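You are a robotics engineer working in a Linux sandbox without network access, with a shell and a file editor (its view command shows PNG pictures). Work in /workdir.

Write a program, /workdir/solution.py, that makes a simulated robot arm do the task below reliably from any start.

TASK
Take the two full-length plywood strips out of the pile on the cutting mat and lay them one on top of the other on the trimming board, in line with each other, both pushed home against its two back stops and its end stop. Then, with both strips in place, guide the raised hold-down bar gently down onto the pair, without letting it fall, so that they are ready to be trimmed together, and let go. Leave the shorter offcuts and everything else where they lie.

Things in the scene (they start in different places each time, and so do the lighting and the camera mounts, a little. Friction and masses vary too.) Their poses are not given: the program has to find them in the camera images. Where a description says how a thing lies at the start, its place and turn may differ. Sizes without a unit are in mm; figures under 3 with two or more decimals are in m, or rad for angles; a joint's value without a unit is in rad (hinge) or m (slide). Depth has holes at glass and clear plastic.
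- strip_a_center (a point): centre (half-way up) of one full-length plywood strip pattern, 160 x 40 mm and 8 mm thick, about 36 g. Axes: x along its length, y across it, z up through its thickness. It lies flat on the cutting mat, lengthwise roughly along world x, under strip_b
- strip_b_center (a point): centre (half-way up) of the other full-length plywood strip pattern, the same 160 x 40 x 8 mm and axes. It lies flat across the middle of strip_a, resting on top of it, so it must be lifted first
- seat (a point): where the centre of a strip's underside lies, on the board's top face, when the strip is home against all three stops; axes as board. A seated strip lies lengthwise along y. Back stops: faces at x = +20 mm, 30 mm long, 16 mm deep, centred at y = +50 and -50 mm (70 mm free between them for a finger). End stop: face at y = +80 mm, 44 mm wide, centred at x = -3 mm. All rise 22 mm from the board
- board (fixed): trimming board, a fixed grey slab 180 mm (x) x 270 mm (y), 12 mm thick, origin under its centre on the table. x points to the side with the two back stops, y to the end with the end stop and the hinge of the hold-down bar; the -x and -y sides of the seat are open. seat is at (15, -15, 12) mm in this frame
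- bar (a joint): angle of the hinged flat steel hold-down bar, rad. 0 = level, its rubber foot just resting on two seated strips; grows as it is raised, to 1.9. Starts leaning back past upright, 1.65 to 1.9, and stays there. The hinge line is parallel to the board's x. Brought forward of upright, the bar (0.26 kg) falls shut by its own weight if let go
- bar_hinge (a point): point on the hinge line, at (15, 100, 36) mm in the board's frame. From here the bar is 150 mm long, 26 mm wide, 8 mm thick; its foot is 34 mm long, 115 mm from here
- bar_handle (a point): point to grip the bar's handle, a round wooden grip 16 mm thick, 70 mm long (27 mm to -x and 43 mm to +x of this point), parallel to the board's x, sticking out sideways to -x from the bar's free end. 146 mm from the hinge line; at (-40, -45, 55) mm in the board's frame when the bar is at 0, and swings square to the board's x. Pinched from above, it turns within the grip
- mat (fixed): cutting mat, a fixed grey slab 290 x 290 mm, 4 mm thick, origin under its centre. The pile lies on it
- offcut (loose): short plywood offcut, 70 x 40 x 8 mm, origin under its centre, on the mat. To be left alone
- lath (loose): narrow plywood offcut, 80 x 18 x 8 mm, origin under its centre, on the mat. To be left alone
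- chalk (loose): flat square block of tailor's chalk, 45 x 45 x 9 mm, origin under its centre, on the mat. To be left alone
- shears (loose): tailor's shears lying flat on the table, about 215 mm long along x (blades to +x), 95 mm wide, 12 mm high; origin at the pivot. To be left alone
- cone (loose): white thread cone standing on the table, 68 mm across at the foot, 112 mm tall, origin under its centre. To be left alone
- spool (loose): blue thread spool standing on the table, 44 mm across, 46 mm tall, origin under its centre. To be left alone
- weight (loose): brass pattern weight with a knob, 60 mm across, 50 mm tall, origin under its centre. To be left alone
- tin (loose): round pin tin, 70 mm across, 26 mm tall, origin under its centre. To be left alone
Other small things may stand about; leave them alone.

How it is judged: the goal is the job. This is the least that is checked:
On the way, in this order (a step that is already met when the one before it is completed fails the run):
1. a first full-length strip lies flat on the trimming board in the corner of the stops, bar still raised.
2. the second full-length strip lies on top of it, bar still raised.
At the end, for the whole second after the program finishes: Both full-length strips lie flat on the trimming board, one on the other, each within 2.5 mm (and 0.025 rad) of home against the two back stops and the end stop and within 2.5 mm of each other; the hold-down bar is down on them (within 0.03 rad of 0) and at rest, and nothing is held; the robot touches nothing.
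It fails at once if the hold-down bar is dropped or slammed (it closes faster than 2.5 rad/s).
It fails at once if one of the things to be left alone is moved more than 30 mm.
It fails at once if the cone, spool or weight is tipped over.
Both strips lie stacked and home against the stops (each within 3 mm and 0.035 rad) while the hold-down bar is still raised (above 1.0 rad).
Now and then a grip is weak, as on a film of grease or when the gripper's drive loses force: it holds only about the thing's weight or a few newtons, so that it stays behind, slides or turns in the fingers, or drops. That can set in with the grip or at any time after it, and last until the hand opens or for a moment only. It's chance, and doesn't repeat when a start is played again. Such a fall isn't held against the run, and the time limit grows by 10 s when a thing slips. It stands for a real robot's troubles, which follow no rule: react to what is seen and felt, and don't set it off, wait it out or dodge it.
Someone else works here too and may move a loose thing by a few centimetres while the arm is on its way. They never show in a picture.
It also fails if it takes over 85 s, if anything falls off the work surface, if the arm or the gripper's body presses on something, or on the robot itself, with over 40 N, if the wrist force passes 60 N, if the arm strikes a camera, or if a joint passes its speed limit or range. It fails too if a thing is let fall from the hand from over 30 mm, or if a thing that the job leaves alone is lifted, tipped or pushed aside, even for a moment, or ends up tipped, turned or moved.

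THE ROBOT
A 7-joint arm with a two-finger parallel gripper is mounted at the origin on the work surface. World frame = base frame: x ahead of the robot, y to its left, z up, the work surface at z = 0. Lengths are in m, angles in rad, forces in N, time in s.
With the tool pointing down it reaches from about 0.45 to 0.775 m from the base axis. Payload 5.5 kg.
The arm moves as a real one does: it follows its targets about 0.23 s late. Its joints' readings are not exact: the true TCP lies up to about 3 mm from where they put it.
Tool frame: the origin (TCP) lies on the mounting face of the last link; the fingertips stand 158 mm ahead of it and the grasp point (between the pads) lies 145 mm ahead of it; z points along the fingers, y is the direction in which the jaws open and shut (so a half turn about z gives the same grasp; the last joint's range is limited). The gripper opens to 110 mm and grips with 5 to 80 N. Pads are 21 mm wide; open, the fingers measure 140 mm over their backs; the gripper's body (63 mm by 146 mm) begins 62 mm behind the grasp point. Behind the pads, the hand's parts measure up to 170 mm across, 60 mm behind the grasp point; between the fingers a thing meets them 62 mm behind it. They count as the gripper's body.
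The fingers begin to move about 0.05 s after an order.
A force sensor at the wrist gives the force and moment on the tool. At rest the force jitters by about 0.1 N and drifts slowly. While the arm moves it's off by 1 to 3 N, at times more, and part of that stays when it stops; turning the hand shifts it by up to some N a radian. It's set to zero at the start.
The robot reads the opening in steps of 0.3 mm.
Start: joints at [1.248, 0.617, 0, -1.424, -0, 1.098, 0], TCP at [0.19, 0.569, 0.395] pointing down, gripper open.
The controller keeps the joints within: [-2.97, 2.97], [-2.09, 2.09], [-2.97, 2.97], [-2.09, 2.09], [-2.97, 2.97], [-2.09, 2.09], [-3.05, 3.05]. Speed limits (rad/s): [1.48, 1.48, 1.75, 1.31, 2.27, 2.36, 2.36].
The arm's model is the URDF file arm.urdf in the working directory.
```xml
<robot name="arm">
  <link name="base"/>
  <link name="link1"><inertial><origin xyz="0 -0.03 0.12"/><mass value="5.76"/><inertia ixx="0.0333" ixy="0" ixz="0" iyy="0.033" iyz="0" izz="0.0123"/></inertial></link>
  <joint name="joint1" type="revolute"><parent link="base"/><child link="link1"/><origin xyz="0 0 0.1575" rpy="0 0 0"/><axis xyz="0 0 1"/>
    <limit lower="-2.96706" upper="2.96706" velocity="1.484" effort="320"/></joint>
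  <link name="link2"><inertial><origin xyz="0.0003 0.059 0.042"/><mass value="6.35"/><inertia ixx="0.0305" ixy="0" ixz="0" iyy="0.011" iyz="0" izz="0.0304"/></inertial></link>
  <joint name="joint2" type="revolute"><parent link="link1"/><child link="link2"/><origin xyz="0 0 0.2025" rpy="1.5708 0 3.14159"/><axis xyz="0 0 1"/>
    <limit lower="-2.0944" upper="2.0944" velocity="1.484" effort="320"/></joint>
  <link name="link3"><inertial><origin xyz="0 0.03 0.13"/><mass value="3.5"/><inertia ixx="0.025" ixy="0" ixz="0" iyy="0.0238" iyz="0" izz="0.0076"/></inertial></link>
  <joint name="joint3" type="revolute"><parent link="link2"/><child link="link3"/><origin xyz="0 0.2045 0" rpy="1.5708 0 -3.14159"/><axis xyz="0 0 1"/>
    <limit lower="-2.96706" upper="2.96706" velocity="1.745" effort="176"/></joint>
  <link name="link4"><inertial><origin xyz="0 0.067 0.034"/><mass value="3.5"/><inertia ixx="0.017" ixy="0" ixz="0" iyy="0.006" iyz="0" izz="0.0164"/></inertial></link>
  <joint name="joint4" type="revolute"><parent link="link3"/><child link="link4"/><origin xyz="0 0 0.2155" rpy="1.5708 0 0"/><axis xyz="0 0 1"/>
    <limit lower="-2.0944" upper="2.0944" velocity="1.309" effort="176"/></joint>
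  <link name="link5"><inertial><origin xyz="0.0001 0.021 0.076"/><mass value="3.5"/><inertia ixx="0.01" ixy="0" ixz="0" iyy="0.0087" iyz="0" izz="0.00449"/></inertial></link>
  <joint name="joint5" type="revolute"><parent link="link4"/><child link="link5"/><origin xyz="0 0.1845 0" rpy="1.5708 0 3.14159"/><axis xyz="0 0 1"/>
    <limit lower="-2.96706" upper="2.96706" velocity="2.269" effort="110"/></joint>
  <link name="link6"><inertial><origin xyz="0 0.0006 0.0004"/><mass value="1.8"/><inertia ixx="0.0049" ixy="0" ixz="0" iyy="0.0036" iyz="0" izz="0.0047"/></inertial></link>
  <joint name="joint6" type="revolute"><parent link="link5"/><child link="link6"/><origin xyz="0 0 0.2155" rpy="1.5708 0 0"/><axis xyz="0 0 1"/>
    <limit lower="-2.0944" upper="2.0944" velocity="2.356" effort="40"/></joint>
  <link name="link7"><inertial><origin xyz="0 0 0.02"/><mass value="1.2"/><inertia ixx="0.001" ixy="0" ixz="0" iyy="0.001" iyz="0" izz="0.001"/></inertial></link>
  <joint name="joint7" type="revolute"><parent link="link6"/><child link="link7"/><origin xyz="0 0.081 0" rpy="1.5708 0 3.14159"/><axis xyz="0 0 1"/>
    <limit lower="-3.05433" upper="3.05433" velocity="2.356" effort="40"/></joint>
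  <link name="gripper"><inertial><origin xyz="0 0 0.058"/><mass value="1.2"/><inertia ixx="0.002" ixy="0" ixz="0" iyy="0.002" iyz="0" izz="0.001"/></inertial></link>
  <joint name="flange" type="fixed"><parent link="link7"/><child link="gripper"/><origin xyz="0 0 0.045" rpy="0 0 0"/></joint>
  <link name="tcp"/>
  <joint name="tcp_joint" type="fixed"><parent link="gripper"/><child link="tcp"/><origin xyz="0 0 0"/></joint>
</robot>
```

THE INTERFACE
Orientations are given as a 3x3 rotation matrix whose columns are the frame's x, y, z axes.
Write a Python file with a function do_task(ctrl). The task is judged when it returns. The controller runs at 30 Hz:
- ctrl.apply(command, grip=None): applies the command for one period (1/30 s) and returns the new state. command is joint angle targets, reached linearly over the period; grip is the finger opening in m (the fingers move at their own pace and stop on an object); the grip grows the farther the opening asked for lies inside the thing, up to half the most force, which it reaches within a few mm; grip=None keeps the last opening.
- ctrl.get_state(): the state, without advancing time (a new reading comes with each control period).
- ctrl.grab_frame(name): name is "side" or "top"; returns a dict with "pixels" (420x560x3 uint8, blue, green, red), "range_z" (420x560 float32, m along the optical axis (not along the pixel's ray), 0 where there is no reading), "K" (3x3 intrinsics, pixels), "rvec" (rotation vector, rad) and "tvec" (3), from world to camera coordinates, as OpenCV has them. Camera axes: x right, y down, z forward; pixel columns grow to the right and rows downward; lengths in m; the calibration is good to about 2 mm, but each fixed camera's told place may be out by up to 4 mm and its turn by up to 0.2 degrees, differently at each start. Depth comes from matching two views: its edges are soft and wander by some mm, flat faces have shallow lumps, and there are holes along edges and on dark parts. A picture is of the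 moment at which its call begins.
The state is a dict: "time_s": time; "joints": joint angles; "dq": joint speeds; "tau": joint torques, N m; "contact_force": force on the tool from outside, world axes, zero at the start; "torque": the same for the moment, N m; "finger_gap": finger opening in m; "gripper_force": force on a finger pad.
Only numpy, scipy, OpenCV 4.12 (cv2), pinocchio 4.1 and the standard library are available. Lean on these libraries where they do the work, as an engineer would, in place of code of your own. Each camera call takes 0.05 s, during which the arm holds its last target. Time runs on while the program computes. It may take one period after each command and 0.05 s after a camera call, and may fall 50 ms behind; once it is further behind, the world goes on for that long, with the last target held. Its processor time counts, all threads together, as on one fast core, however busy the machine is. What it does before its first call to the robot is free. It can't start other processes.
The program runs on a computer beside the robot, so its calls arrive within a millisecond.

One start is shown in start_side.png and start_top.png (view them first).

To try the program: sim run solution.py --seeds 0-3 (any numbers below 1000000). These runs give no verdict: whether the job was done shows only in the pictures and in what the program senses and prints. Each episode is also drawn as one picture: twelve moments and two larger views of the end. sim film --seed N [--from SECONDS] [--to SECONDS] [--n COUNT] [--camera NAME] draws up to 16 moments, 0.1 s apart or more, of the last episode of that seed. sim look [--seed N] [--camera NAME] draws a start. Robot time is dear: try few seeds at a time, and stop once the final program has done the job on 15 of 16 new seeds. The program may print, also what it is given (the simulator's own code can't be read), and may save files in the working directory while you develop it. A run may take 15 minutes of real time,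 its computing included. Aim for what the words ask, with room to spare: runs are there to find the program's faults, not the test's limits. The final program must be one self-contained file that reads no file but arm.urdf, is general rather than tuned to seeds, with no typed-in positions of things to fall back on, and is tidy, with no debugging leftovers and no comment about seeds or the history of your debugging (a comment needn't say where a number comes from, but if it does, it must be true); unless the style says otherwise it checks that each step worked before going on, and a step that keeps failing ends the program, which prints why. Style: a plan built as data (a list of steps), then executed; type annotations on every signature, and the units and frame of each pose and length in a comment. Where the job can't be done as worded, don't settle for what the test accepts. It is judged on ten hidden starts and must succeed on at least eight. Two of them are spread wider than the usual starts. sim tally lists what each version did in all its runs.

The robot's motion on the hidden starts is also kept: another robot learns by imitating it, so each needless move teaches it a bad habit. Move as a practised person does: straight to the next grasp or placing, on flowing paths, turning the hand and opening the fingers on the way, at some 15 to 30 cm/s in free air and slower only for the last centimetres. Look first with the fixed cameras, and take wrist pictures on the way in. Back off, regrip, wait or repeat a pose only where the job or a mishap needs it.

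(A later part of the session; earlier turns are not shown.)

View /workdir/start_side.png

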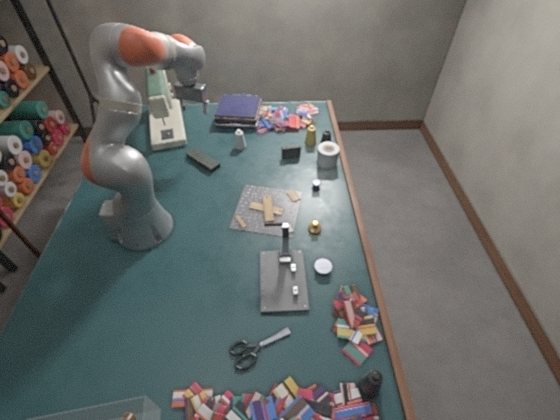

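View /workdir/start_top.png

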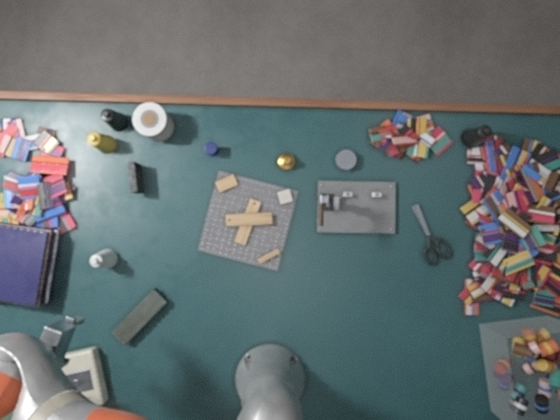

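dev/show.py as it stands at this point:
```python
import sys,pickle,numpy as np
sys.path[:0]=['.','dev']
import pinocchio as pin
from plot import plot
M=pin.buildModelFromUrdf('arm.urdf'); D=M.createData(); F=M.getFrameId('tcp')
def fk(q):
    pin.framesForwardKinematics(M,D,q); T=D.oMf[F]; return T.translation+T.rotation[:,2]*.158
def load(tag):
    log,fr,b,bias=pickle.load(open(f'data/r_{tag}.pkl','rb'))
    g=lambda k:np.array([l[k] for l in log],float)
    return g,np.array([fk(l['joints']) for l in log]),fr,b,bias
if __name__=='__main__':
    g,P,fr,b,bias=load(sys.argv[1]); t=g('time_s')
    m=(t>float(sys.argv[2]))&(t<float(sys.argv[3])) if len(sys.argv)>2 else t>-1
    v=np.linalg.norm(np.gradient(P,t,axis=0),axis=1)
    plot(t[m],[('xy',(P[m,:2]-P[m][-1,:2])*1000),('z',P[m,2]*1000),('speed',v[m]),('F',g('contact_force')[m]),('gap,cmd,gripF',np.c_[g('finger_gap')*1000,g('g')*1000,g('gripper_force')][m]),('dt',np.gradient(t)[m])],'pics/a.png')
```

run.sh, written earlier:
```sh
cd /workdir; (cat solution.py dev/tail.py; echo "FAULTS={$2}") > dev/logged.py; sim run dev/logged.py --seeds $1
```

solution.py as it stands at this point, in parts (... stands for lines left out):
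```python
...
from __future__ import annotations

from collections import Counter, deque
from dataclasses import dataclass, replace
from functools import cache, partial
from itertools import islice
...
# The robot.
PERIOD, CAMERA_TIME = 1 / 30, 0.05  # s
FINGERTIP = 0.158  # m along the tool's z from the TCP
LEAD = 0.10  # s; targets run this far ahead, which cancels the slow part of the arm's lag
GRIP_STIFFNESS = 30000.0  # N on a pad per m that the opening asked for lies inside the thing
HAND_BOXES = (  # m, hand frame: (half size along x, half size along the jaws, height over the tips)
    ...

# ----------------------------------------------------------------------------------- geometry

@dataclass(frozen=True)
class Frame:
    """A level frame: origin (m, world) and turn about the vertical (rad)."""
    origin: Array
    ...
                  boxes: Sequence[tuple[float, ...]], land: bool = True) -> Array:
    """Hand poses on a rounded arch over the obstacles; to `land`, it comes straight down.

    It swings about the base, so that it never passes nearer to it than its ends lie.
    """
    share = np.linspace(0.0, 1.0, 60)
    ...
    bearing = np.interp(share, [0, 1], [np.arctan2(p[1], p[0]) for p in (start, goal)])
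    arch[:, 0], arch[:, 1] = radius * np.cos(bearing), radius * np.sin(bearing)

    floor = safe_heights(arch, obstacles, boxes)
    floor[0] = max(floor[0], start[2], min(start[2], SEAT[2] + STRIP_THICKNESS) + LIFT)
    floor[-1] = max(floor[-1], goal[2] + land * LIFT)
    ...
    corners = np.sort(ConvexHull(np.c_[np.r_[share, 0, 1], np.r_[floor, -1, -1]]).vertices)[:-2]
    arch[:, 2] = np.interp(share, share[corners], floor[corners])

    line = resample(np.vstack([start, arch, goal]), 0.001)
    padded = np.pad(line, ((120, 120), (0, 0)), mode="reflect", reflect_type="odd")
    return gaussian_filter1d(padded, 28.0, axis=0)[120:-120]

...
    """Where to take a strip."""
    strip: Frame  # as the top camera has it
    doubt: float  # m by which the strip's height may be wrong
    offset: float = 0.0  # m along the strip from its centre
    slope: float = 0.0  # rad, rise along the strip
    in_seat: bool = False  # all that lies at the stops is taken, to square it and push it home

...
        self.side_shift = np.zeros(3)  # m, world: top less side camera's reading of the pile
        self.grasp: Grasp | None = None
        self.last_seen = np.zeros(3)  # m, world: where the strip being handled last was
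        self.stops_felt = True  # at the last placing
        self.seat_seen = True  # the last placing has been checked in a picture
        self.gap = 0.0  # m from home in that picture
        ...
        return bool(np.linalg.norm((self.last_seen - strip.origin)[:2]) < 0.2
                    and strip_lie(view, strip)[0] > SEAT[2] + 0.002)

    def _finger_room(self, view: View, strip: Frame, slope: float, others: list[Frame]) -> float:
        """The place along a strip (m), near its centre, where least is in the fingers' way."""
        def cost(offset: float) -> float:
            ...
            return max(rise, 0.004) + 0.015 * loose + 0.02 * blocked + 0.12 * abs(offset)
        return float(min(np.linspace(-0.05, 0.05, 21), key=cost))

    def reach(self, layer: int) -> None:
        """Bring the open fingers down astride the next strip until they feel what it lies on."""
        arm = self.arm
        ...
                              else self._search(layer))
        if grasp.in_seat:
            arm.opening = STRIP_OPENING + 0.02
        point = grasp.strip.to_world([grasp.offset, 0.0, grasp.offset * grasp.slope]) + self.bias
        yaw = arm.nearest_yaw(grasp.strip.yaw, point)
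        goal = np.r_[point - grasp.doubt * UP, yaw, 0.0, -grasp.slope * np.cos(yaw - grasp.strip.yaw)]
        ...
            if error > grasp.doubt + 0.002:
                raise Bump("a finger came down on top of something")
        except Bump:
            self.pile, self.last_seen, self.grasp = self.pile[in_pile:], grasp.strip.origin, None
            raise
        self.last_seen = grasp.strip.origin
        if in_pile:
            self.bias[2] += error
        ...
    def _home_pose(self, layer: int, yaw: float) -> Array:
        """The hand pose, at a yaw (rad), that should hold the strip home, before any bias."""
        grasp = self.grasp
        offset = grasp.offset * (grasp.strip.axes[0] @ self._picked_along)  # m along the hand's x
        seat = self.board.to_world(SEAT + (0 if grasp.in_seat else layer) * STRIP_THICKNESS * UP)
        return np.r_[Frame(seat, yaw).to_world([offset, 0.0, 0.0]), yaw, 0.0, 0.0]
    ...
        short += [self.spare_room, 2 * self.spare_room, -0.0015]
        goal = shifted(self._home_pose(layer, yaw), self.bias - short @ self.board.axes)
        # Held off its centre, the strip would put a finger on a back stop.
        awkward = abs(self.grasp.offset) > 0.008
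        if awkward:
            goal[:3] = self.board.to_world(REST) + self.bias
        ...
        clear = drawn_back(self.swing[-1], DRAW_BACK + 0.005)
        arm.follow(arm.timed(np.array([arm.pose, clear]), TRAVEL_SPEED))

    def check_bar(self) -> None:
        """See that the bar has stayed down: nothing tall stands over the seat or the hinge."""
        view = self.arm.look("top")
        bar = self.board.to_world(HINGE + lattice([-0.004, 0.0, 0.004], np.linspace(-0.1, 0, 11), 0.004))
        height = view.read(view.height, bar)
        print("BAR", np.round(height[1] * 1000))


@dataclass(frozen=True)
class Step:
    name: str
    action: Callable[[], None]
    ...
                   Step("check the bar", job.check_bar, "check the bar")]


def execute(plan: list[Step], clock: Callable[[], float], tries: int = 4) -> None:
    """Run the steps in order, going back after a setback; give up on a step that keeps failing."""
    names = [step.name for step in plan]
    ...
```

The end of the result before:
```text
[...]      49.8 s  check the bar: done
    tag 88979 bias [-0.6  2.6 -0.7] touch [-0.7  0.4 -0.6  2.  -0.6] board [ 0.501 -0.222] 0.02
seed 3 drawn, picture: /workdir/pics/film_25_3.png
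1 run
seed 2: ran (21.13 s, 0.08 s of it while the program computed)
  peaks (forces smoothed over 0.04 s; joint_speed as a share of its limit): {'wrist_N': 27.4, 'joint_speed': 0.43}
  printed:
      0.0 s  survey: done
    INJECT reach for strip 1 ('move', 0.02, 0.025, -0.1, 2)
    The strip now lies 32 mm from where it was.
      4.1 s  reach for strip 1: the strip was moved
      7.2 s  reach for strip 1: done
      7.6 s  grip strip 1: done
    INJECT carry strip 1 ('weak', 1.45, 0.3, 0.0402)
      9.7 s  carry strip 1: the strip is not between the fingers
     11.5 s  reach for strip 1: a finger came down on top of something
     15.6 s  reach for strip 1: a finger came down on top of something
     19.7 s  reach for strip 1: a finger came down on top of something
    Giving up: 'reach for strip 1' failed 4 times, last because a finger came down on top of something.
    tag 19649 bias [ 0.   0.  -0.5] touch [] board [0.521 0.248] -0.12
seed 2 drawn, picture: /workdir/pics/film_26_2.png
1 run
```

```bash
cd /workdir; cat > dev/rec.py <<'E'
import sys,pickle,numpy as np,cv2
sys.path[:0]=['.','dev']
import solution as S
from show import load
g,P,fr,b,bias=load(sys.argv[1]); t=g('time_s'); B=S.Frame(*b['top']); ims=[]
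for f in fr:
    if f['name']=='top' and float(sys.argv[2])<f['t']<float(sys.argv[3]):
        v=S.View(f); st=S.find_strips(v,.012)
        print(round(f['t'],1),[(np.round(B.to_local(s.origin)[:2],3),round(s.yaw-B.yaw,2),np.round(S.strip_lie(v,s),4)) for s in st])
        c=B.to_world(S.lattice(np.arange(.16,-.2,-.001),np.arange(.25,-.35,-.001),.016))
        ims.append(np.hstack([v.read(f['pixels'],c),cv2.applyColorMap(np.uint8(np.clip(v.read(v.height,c)/.04*255,0,255)),cv2.COLORMAP_TURBO)]))
cv2.imwrite('pics/a.png',np.vstack(ims[:5]))
F=g('contact_force')
for i in range(1,len(t)):
    if float(sys.argv[2])<t[i]<float(sys.argv[3]) and np.linalg.norm(F[i]-F[i-1])>6: print(round(t[i],2),np.round(B.to_local(P[i])*1000,1),np.round(F[i],1))
E
python3 dev/rec.py 19649 9 22
```

View /workdir/pics/a.png

```text
9.9 [(array([ 0.11 , -0.148]), np.float64(1.37), array([-0.0017,  0.0367])), (array([ 0.132, -0.447]), np.float64(0.32), array([ 0.0033, -0.0067]))]
11.7 [(array([ 0.132, -0.447]), np.float64(0.33), array([ 0.0026, -0.0191]))]
13.4 [(array([ 0.11 , -0.147]), np.float64(1.37), array([-0.0025,  0.0242])), (array([ 0.132, -0.447]), np.float64(0.33), array([ 0.0036, -0.0149]))]
15.8 [(array([ 0.132, -0.447]), np.float64(0.33), array([ 0.0043, -0.0099]))]
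17.5 [(array([ 0.11 , -0.147]), np.float64(1.37), array([-0.0021,  0.0101])), (array([ 0.132, -0.447]), np.float64(0.33), array([ 0.0035, -0.0033]))]
19.7 [(array([ 0.132, -0.447]), np.float64(0.33), array([ 0.0041, -0.0101]))]
11.4 [ 109.9 -146.5   11.2] [-1.2 -0.6 12.9]
11.43 [ 109.9 -146.5   11.1] [-4.9 -0.7 23.1]
11.47 [ 110.  -146.5   11. ] [-6.8 -1.6 30.3]
11.5 [ 109.9 -146.5   11.2] [-5.  -1.  14.8]
11.53 [ 109.9 -146.5   11.3] [ 0.1 -0.2 -0.1]
15.47 [ 109.1 -150.6   11.1] [-3.1 -0.7 17.8]
15.5 [ 109.1 -150.6   11. ] [-5.2 -0.6 25.3]
15.53 [ 109.2 -150.6   10.9] [-7.  -1.3 32.4]
15.57 [ 109.1 -150.6   11. ] [-5.7 -0.1 21.7]
15.6 [ 109.1 -150.6   11.2] [-3.5  0.3  5.8]
```

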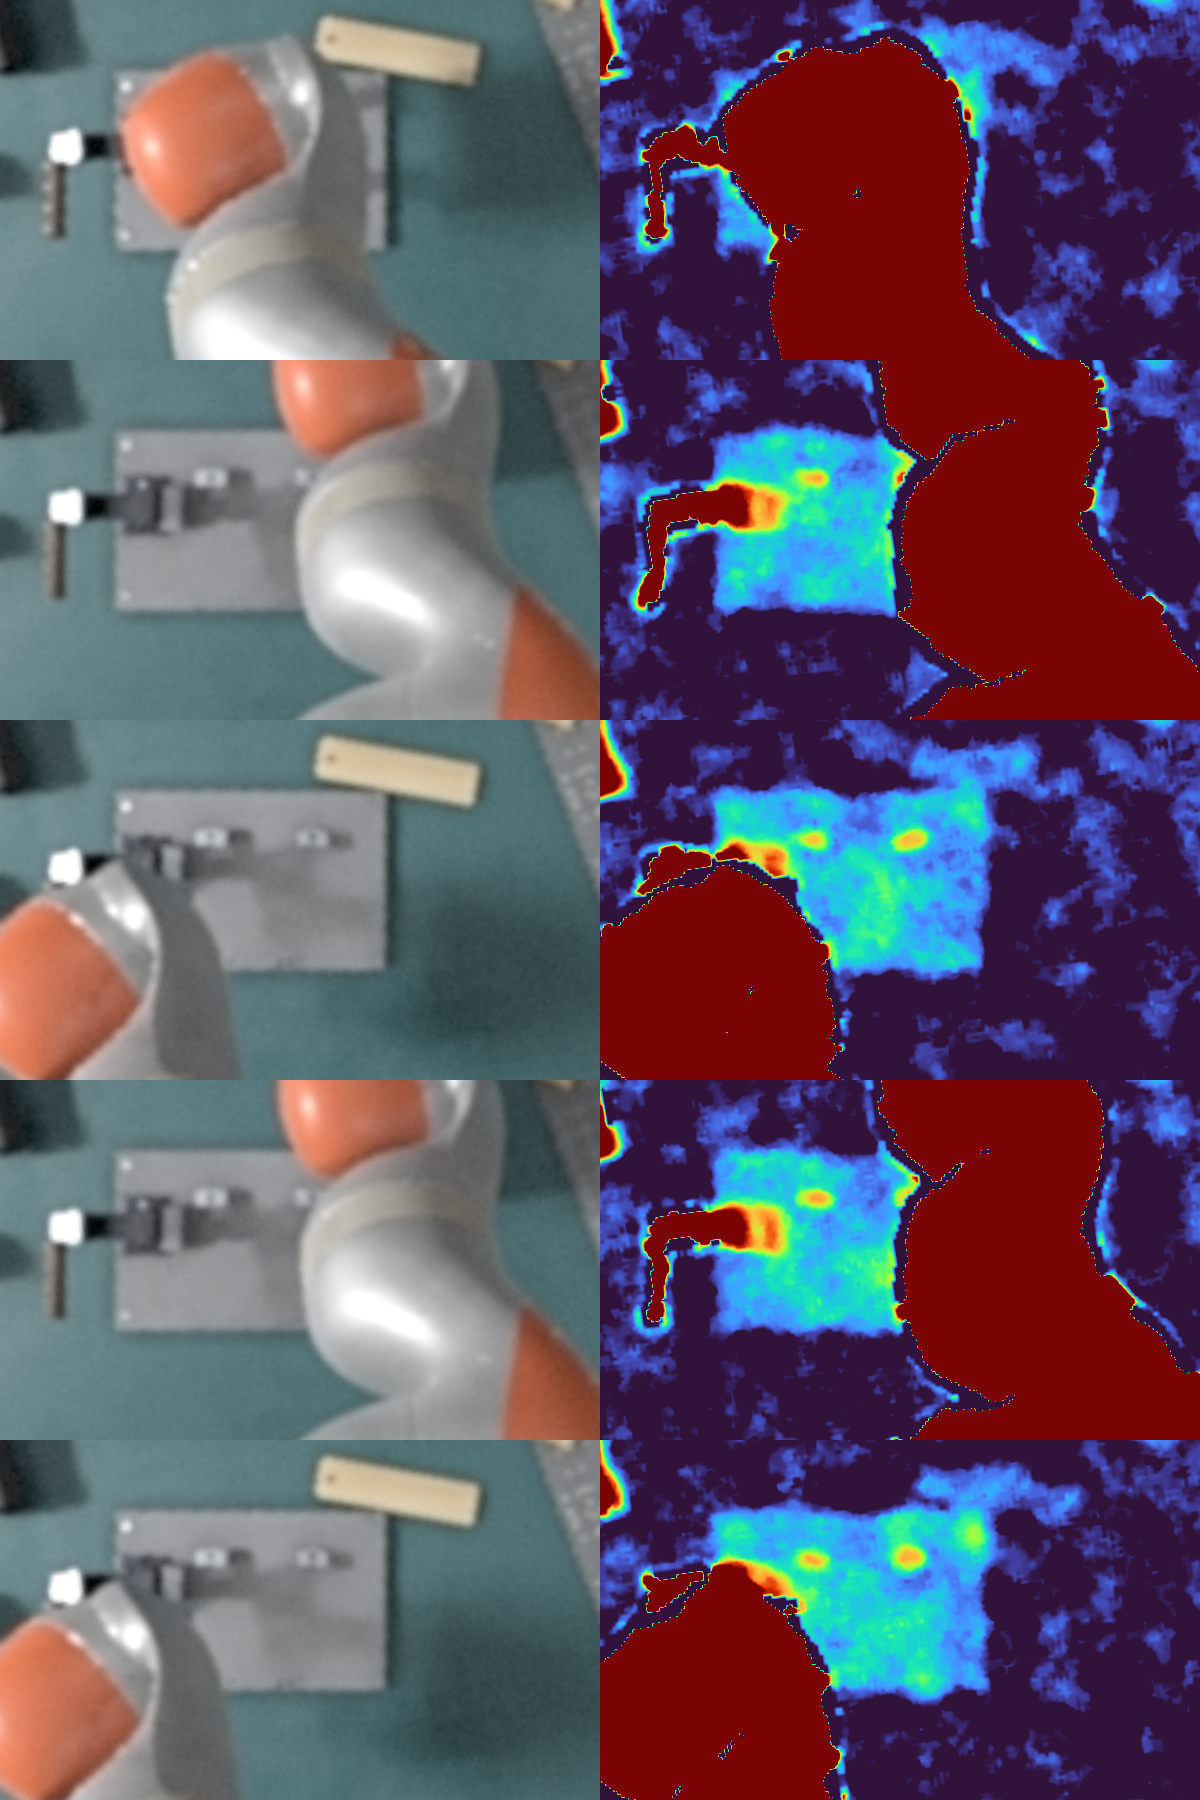

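```bash
cd /workdir; python3 - <<'E'
s=open('solution.py').read()
def rep(a,b,new):
    global s
    i=s.index(a); j=s.index(b,i); s=s[:i]+new+s[j:]
def sub(a,b):
    global s
    assert s.count(a)==1,(a,s.count(a)); s=s.replace(a,b)
rep('    def _finger_room','    def reach(self','''    def _finger_room(self, view: View, strip: Frame, slope: float, others: list[Frame]) -> Array:
        """The point (m, strip frame) near a strip's centre where least is in the fingers' way."""
        def cost(spot: Array) -> float:
            """In m: how high things stand under the fingers, with penalties put in those terms."""
            centre = strip.to_world(spot)
            rise = loose = 0.0
            blocked = any(np.linalg.norm((centre - tried)[:2]) < 0.012 for tried in self.bad_spots)
            for side in (-1, 1):
                finger = strip.to_world(spot + lattice(np.linspace(-0.014, 0.014, 5),
                                                       side * np.linspace(0.034, 0.051, 4), 0.0))
                rise = max(rise, view.read(view.height, finger).mean() - centre[2])
                on_board = np.abs(self.board.to_local(finger)[..., :2]) < np.array(BOARD_SIZE) / 2
                blocked |= centre[2] < BOARD_THICKNESS - 0.005 and on_board.all(axis=-1).any()
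                scraps = view.read(view.wood, finger) > 0.15
                for other in [strip, *others]:
                    scraps &= ~covers(other, finger, 0.012)
                loose = max(loose, scraps.mean())
            near = np.abs(strip.to_local(self.obstacles) - spot)
            blocked |= np.any((near[:, 0] < 0.016) & (near[:, 1] < 0.052))
            return max(rise, 0.004) + 0.015 * loose + 0.02 * blocked + 0.12 * np.abs(spot[:2]).sum()

        spots = lattice(np.linspace(-0.056, 0.056, 15), [-0.008, 0.0, 0.008], 0.0).reshape(-1, 3)
        spots[:, 2] = slope * spots[:, 0]
        return min(spots, key=cost)

''')
sub('''    offset: float = 0.0  # m along the strip from its centre
''','''    spot: Array = field(default_factory=lambda: np.zeros(3))  # m, strip frame: between the tips
''')
sub('import dataclass, replace','import dataclass, field, replace')
sub('grasp.strip.to_world([grasp.offset, 0.0, grasp.offset * grasp.slope])','grasp.strip.to_world(grasp.spot)')
sub('offset = grasp.offset * (','offset = grasp.spot[0] * (')
sub('abs(self.grasp.offset) > 0.008','abs(self.grasp.spot[0]) > 0.01')
sub('''        self.stops_felt = True''','''        self.bad_spots: list[Array] = []  # m, world: grasps at which the fingers met something
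        self.stops_felt = True''')
sub('''            self.pile, self.last_seen, self.grasp = self.pile[in_pile:], grasp.strip.origin, None
''','''            self.pile, self.last_seen, self.grasp = self.pile[in_pile:], grasp.strip.origin, None
            self.bad_spots.append(grasp.strip.to_world(grasp.spot))
''')
sub('tries: int = 4','tries: int = 5')
rep('''    It swings about the base''','''    floor = safe_heights(arch''','''    Seen from above it is straight, or bows just enough to stay out of the arm's inner limit.
    """
    share = np.linspace(0.0, 1.0, 60)
    arch = start + np.outer(ease(share), goal - start)
    line = start[:2] + np.outer(share, goal[:2] - start[:2])
    radius = np.linalg.norm(line, axis=1)
    shortfall = np.clip(min(radius[0], radius[-1], INNER_REACH) - radius, 0.0, None)
    bow = 4 * share * (1 - share)
    arch[:, :2] = line * (1 + bow * np.max(shortfall[1:-1] / bow[1:-1]) / radius)[:, None]

''')
sub('''    line = resample(np.vstack([start, arch, goal]), 0.001)
    padded = np.pad(line,''','''    path = resample(np.vstack([start, arch, goal]), 0.001)
    padded = np.pad(path,''')
sub('''LEAD = 0.10''','''INNER_REACH = 0.46  # m from the base axis, within which transfers do not pass
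LEAD = 0.10''')
rep('    def check_bar','@dataclass(frozen=True)\nclass Step','''    def check_bar(self) -> None:
        """See, unless the arm hides it, that the bar lies level over the strips."""
        view = self.arm.look("top")
        top = self.board.to_world(HINGE + lattice([0.0], np.linspace(-0.11, -0.03, 9), 0.004))
        seen = view.read(view.hidden, top) < 0.5
        if seen.sum() >= 4 and abs(np.median((view.read(view.height, top) - top[..., 2])[seen])) > 0.008:
            raise Setback("the bar is not seen to lie on the strips")


''')
open('solution.py','w').write(s)
E
python3 dev/show.py 88979 33 50; cp pics/a.png pics/b.png
sh dev/run.sh 2 "'carry strip 1':('weak',1.3,0.3,0.0402),'carry strip 2':('weak',2.1,0.3,0.0402),'lower the bar':('weak',0.2,5,0.0163)"; python3 dev/rec.py 19649 5 60
```

View /workdir/pics/a.png

View /workdir/pics/b.png

```text
seed 2: ran (49.19 s, 0.07 s of it while the program computed)
  peaks (forces smoothed over 0.04 s; joint_speed as a share of its limit): {'wrist_N': 16.12, 'joint_speed': 0.71}
  printed:
      0.0 s  survey: done
      6.3 s  reach for strip 1: done
      6.8 s  grip strip 1: done
    INJECT carry strip 1 ('weak', 1.3, 0.3, 0.0402)
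      8.7 s  carry strip 1: the strip is not between the fingers
     15.6 s  reach for strip 1: done
     16.1 s  grip strip 1: done
     18.4 s  carry strip 1: done
     21.1 s  push strip 1 home: done
     21.3 s  release strip 1: done
    GAP 0 top 0.0007030977880807473
     25.3 s  reach for strip 2: done
     25.8 s  grip strip 2: done
    INJECT carry strip 2 ('weak', 2.1, 0.3, 0.0402)
     28.5 s  carry strip 2: the strip is not between the fingers
     35.3 s  reach for strip 2: done
     35.7 s  grip strip 2: done
     37.5 s  carry strip 2: done
     40.2 s  push strip 2 home: done
     40.4 s  release strip 2: done
    GAP 1 top 0.002675131296622276
     42.6 s  reach for the handle: done
     43.3 s  grip the handle: done
    INJECT lower the bar ('weak', 0.2, 5, 0.0163)
     46.5 s  lower the bar: done
     47.7 s  let go: done
     47.7 s  check the bar: done
    tag 19649 bias [-4.2  0.2 -0.4] touch [-4.4 -2.3 -4.3 -0.2] board [0.521 0.248] -0.12
seed 2 drawn, picture: /workdir/pics/film_27_2.png
1 run
8.9 [(array([ 0.132, -0.447]), np.float64(0.32), array([0.0042, 0.0141]))]
10.3 [(array([ 0.059, -0.194]), np.float64(1.81), array([0.0069, 0.0818])), (array([ 0.132, -0.447]), np.float64(0.33), array([ 0.0033, -0.0226]))]
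22.5 [(array([ 0.132, -0.447]), np.float64(0.33), array([ 0.0033, -0.0113])), (array([ 0.014, -0.016]), np.float64(1.57), array([0.0113, 0.035 ]))]
22.9 [(array([ 0.014, -0.015]), np.float64(1.57), array([0.0114, 0.0395])), (array([ 0.132, -0.447]), np.float64(0.32), array([ 0.0036, -0.0178]))]
28.7 []
30.7 [(array([ 0.012, -0.017]), np.float64(1.57), array([ 0.0167, -0.0012])), (array([-0.   , -0.031]), np.float64(1.72), array([0.0192, 0.0208]))]
42.1 [(array([ 0.013, -0.015]), np.float64(1.57), array([0.0185, 0.0713]))]
47.7 []
47.7 []
6.16 [ 132.7 -449.7   11.4] [-2.2  2.3  8. ]
6.26 [ 132.8 -449.7   11.4] [-1.   1.7  6.1]
19.26 [ 11.2 -27.   12.7] [-5.4  0.7 -0.1]
20.16 [ 10.6 -16.8  13. ] [-1.8 -7.1  0.2]
20.26 [ 10.5 -16.8  12.8] [-0.2 -6.8  0.1]
20.29 [ 10.6 -17.   12.9] [ 0.  -0.6 -0.5]
20.99 [ 10.6 -17.3  11.4] [-3.  -1.   9.1]
21.09 [ 10.6 -17.3  11.4] [-3.5 -0.8  8.7]
21.12 [ 10.6 -17.3  11.4] [-1.3 -0.4  1.5]
25.26 [ 127.7 -447.5    3.5] [-3.5 -0.1  5. ]
38.19 [ 11.3 -27.3  20.9] [-3.6  1.  -1.1]
39.29 [ 10.7 -14.3  21.1] [ -0.3 -11.8  -0.2]
39.36 [ 10.8 -14.5  21. ] [-0.  -6.7 -0.1]
39.39 [ 10.8 -14.6  21. ] [-0.2 -0.1 -0.1]
40.06 [ 10.7 -14.9  19.7] [-2.6 -1.   9. ]
40.16 [ 10.8 -14.9  19.7] [-1.9 -1.3  7.9]
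40.19 [ 10.8 -14.9  19.7] [-0.1 -0.2  0.3]
```

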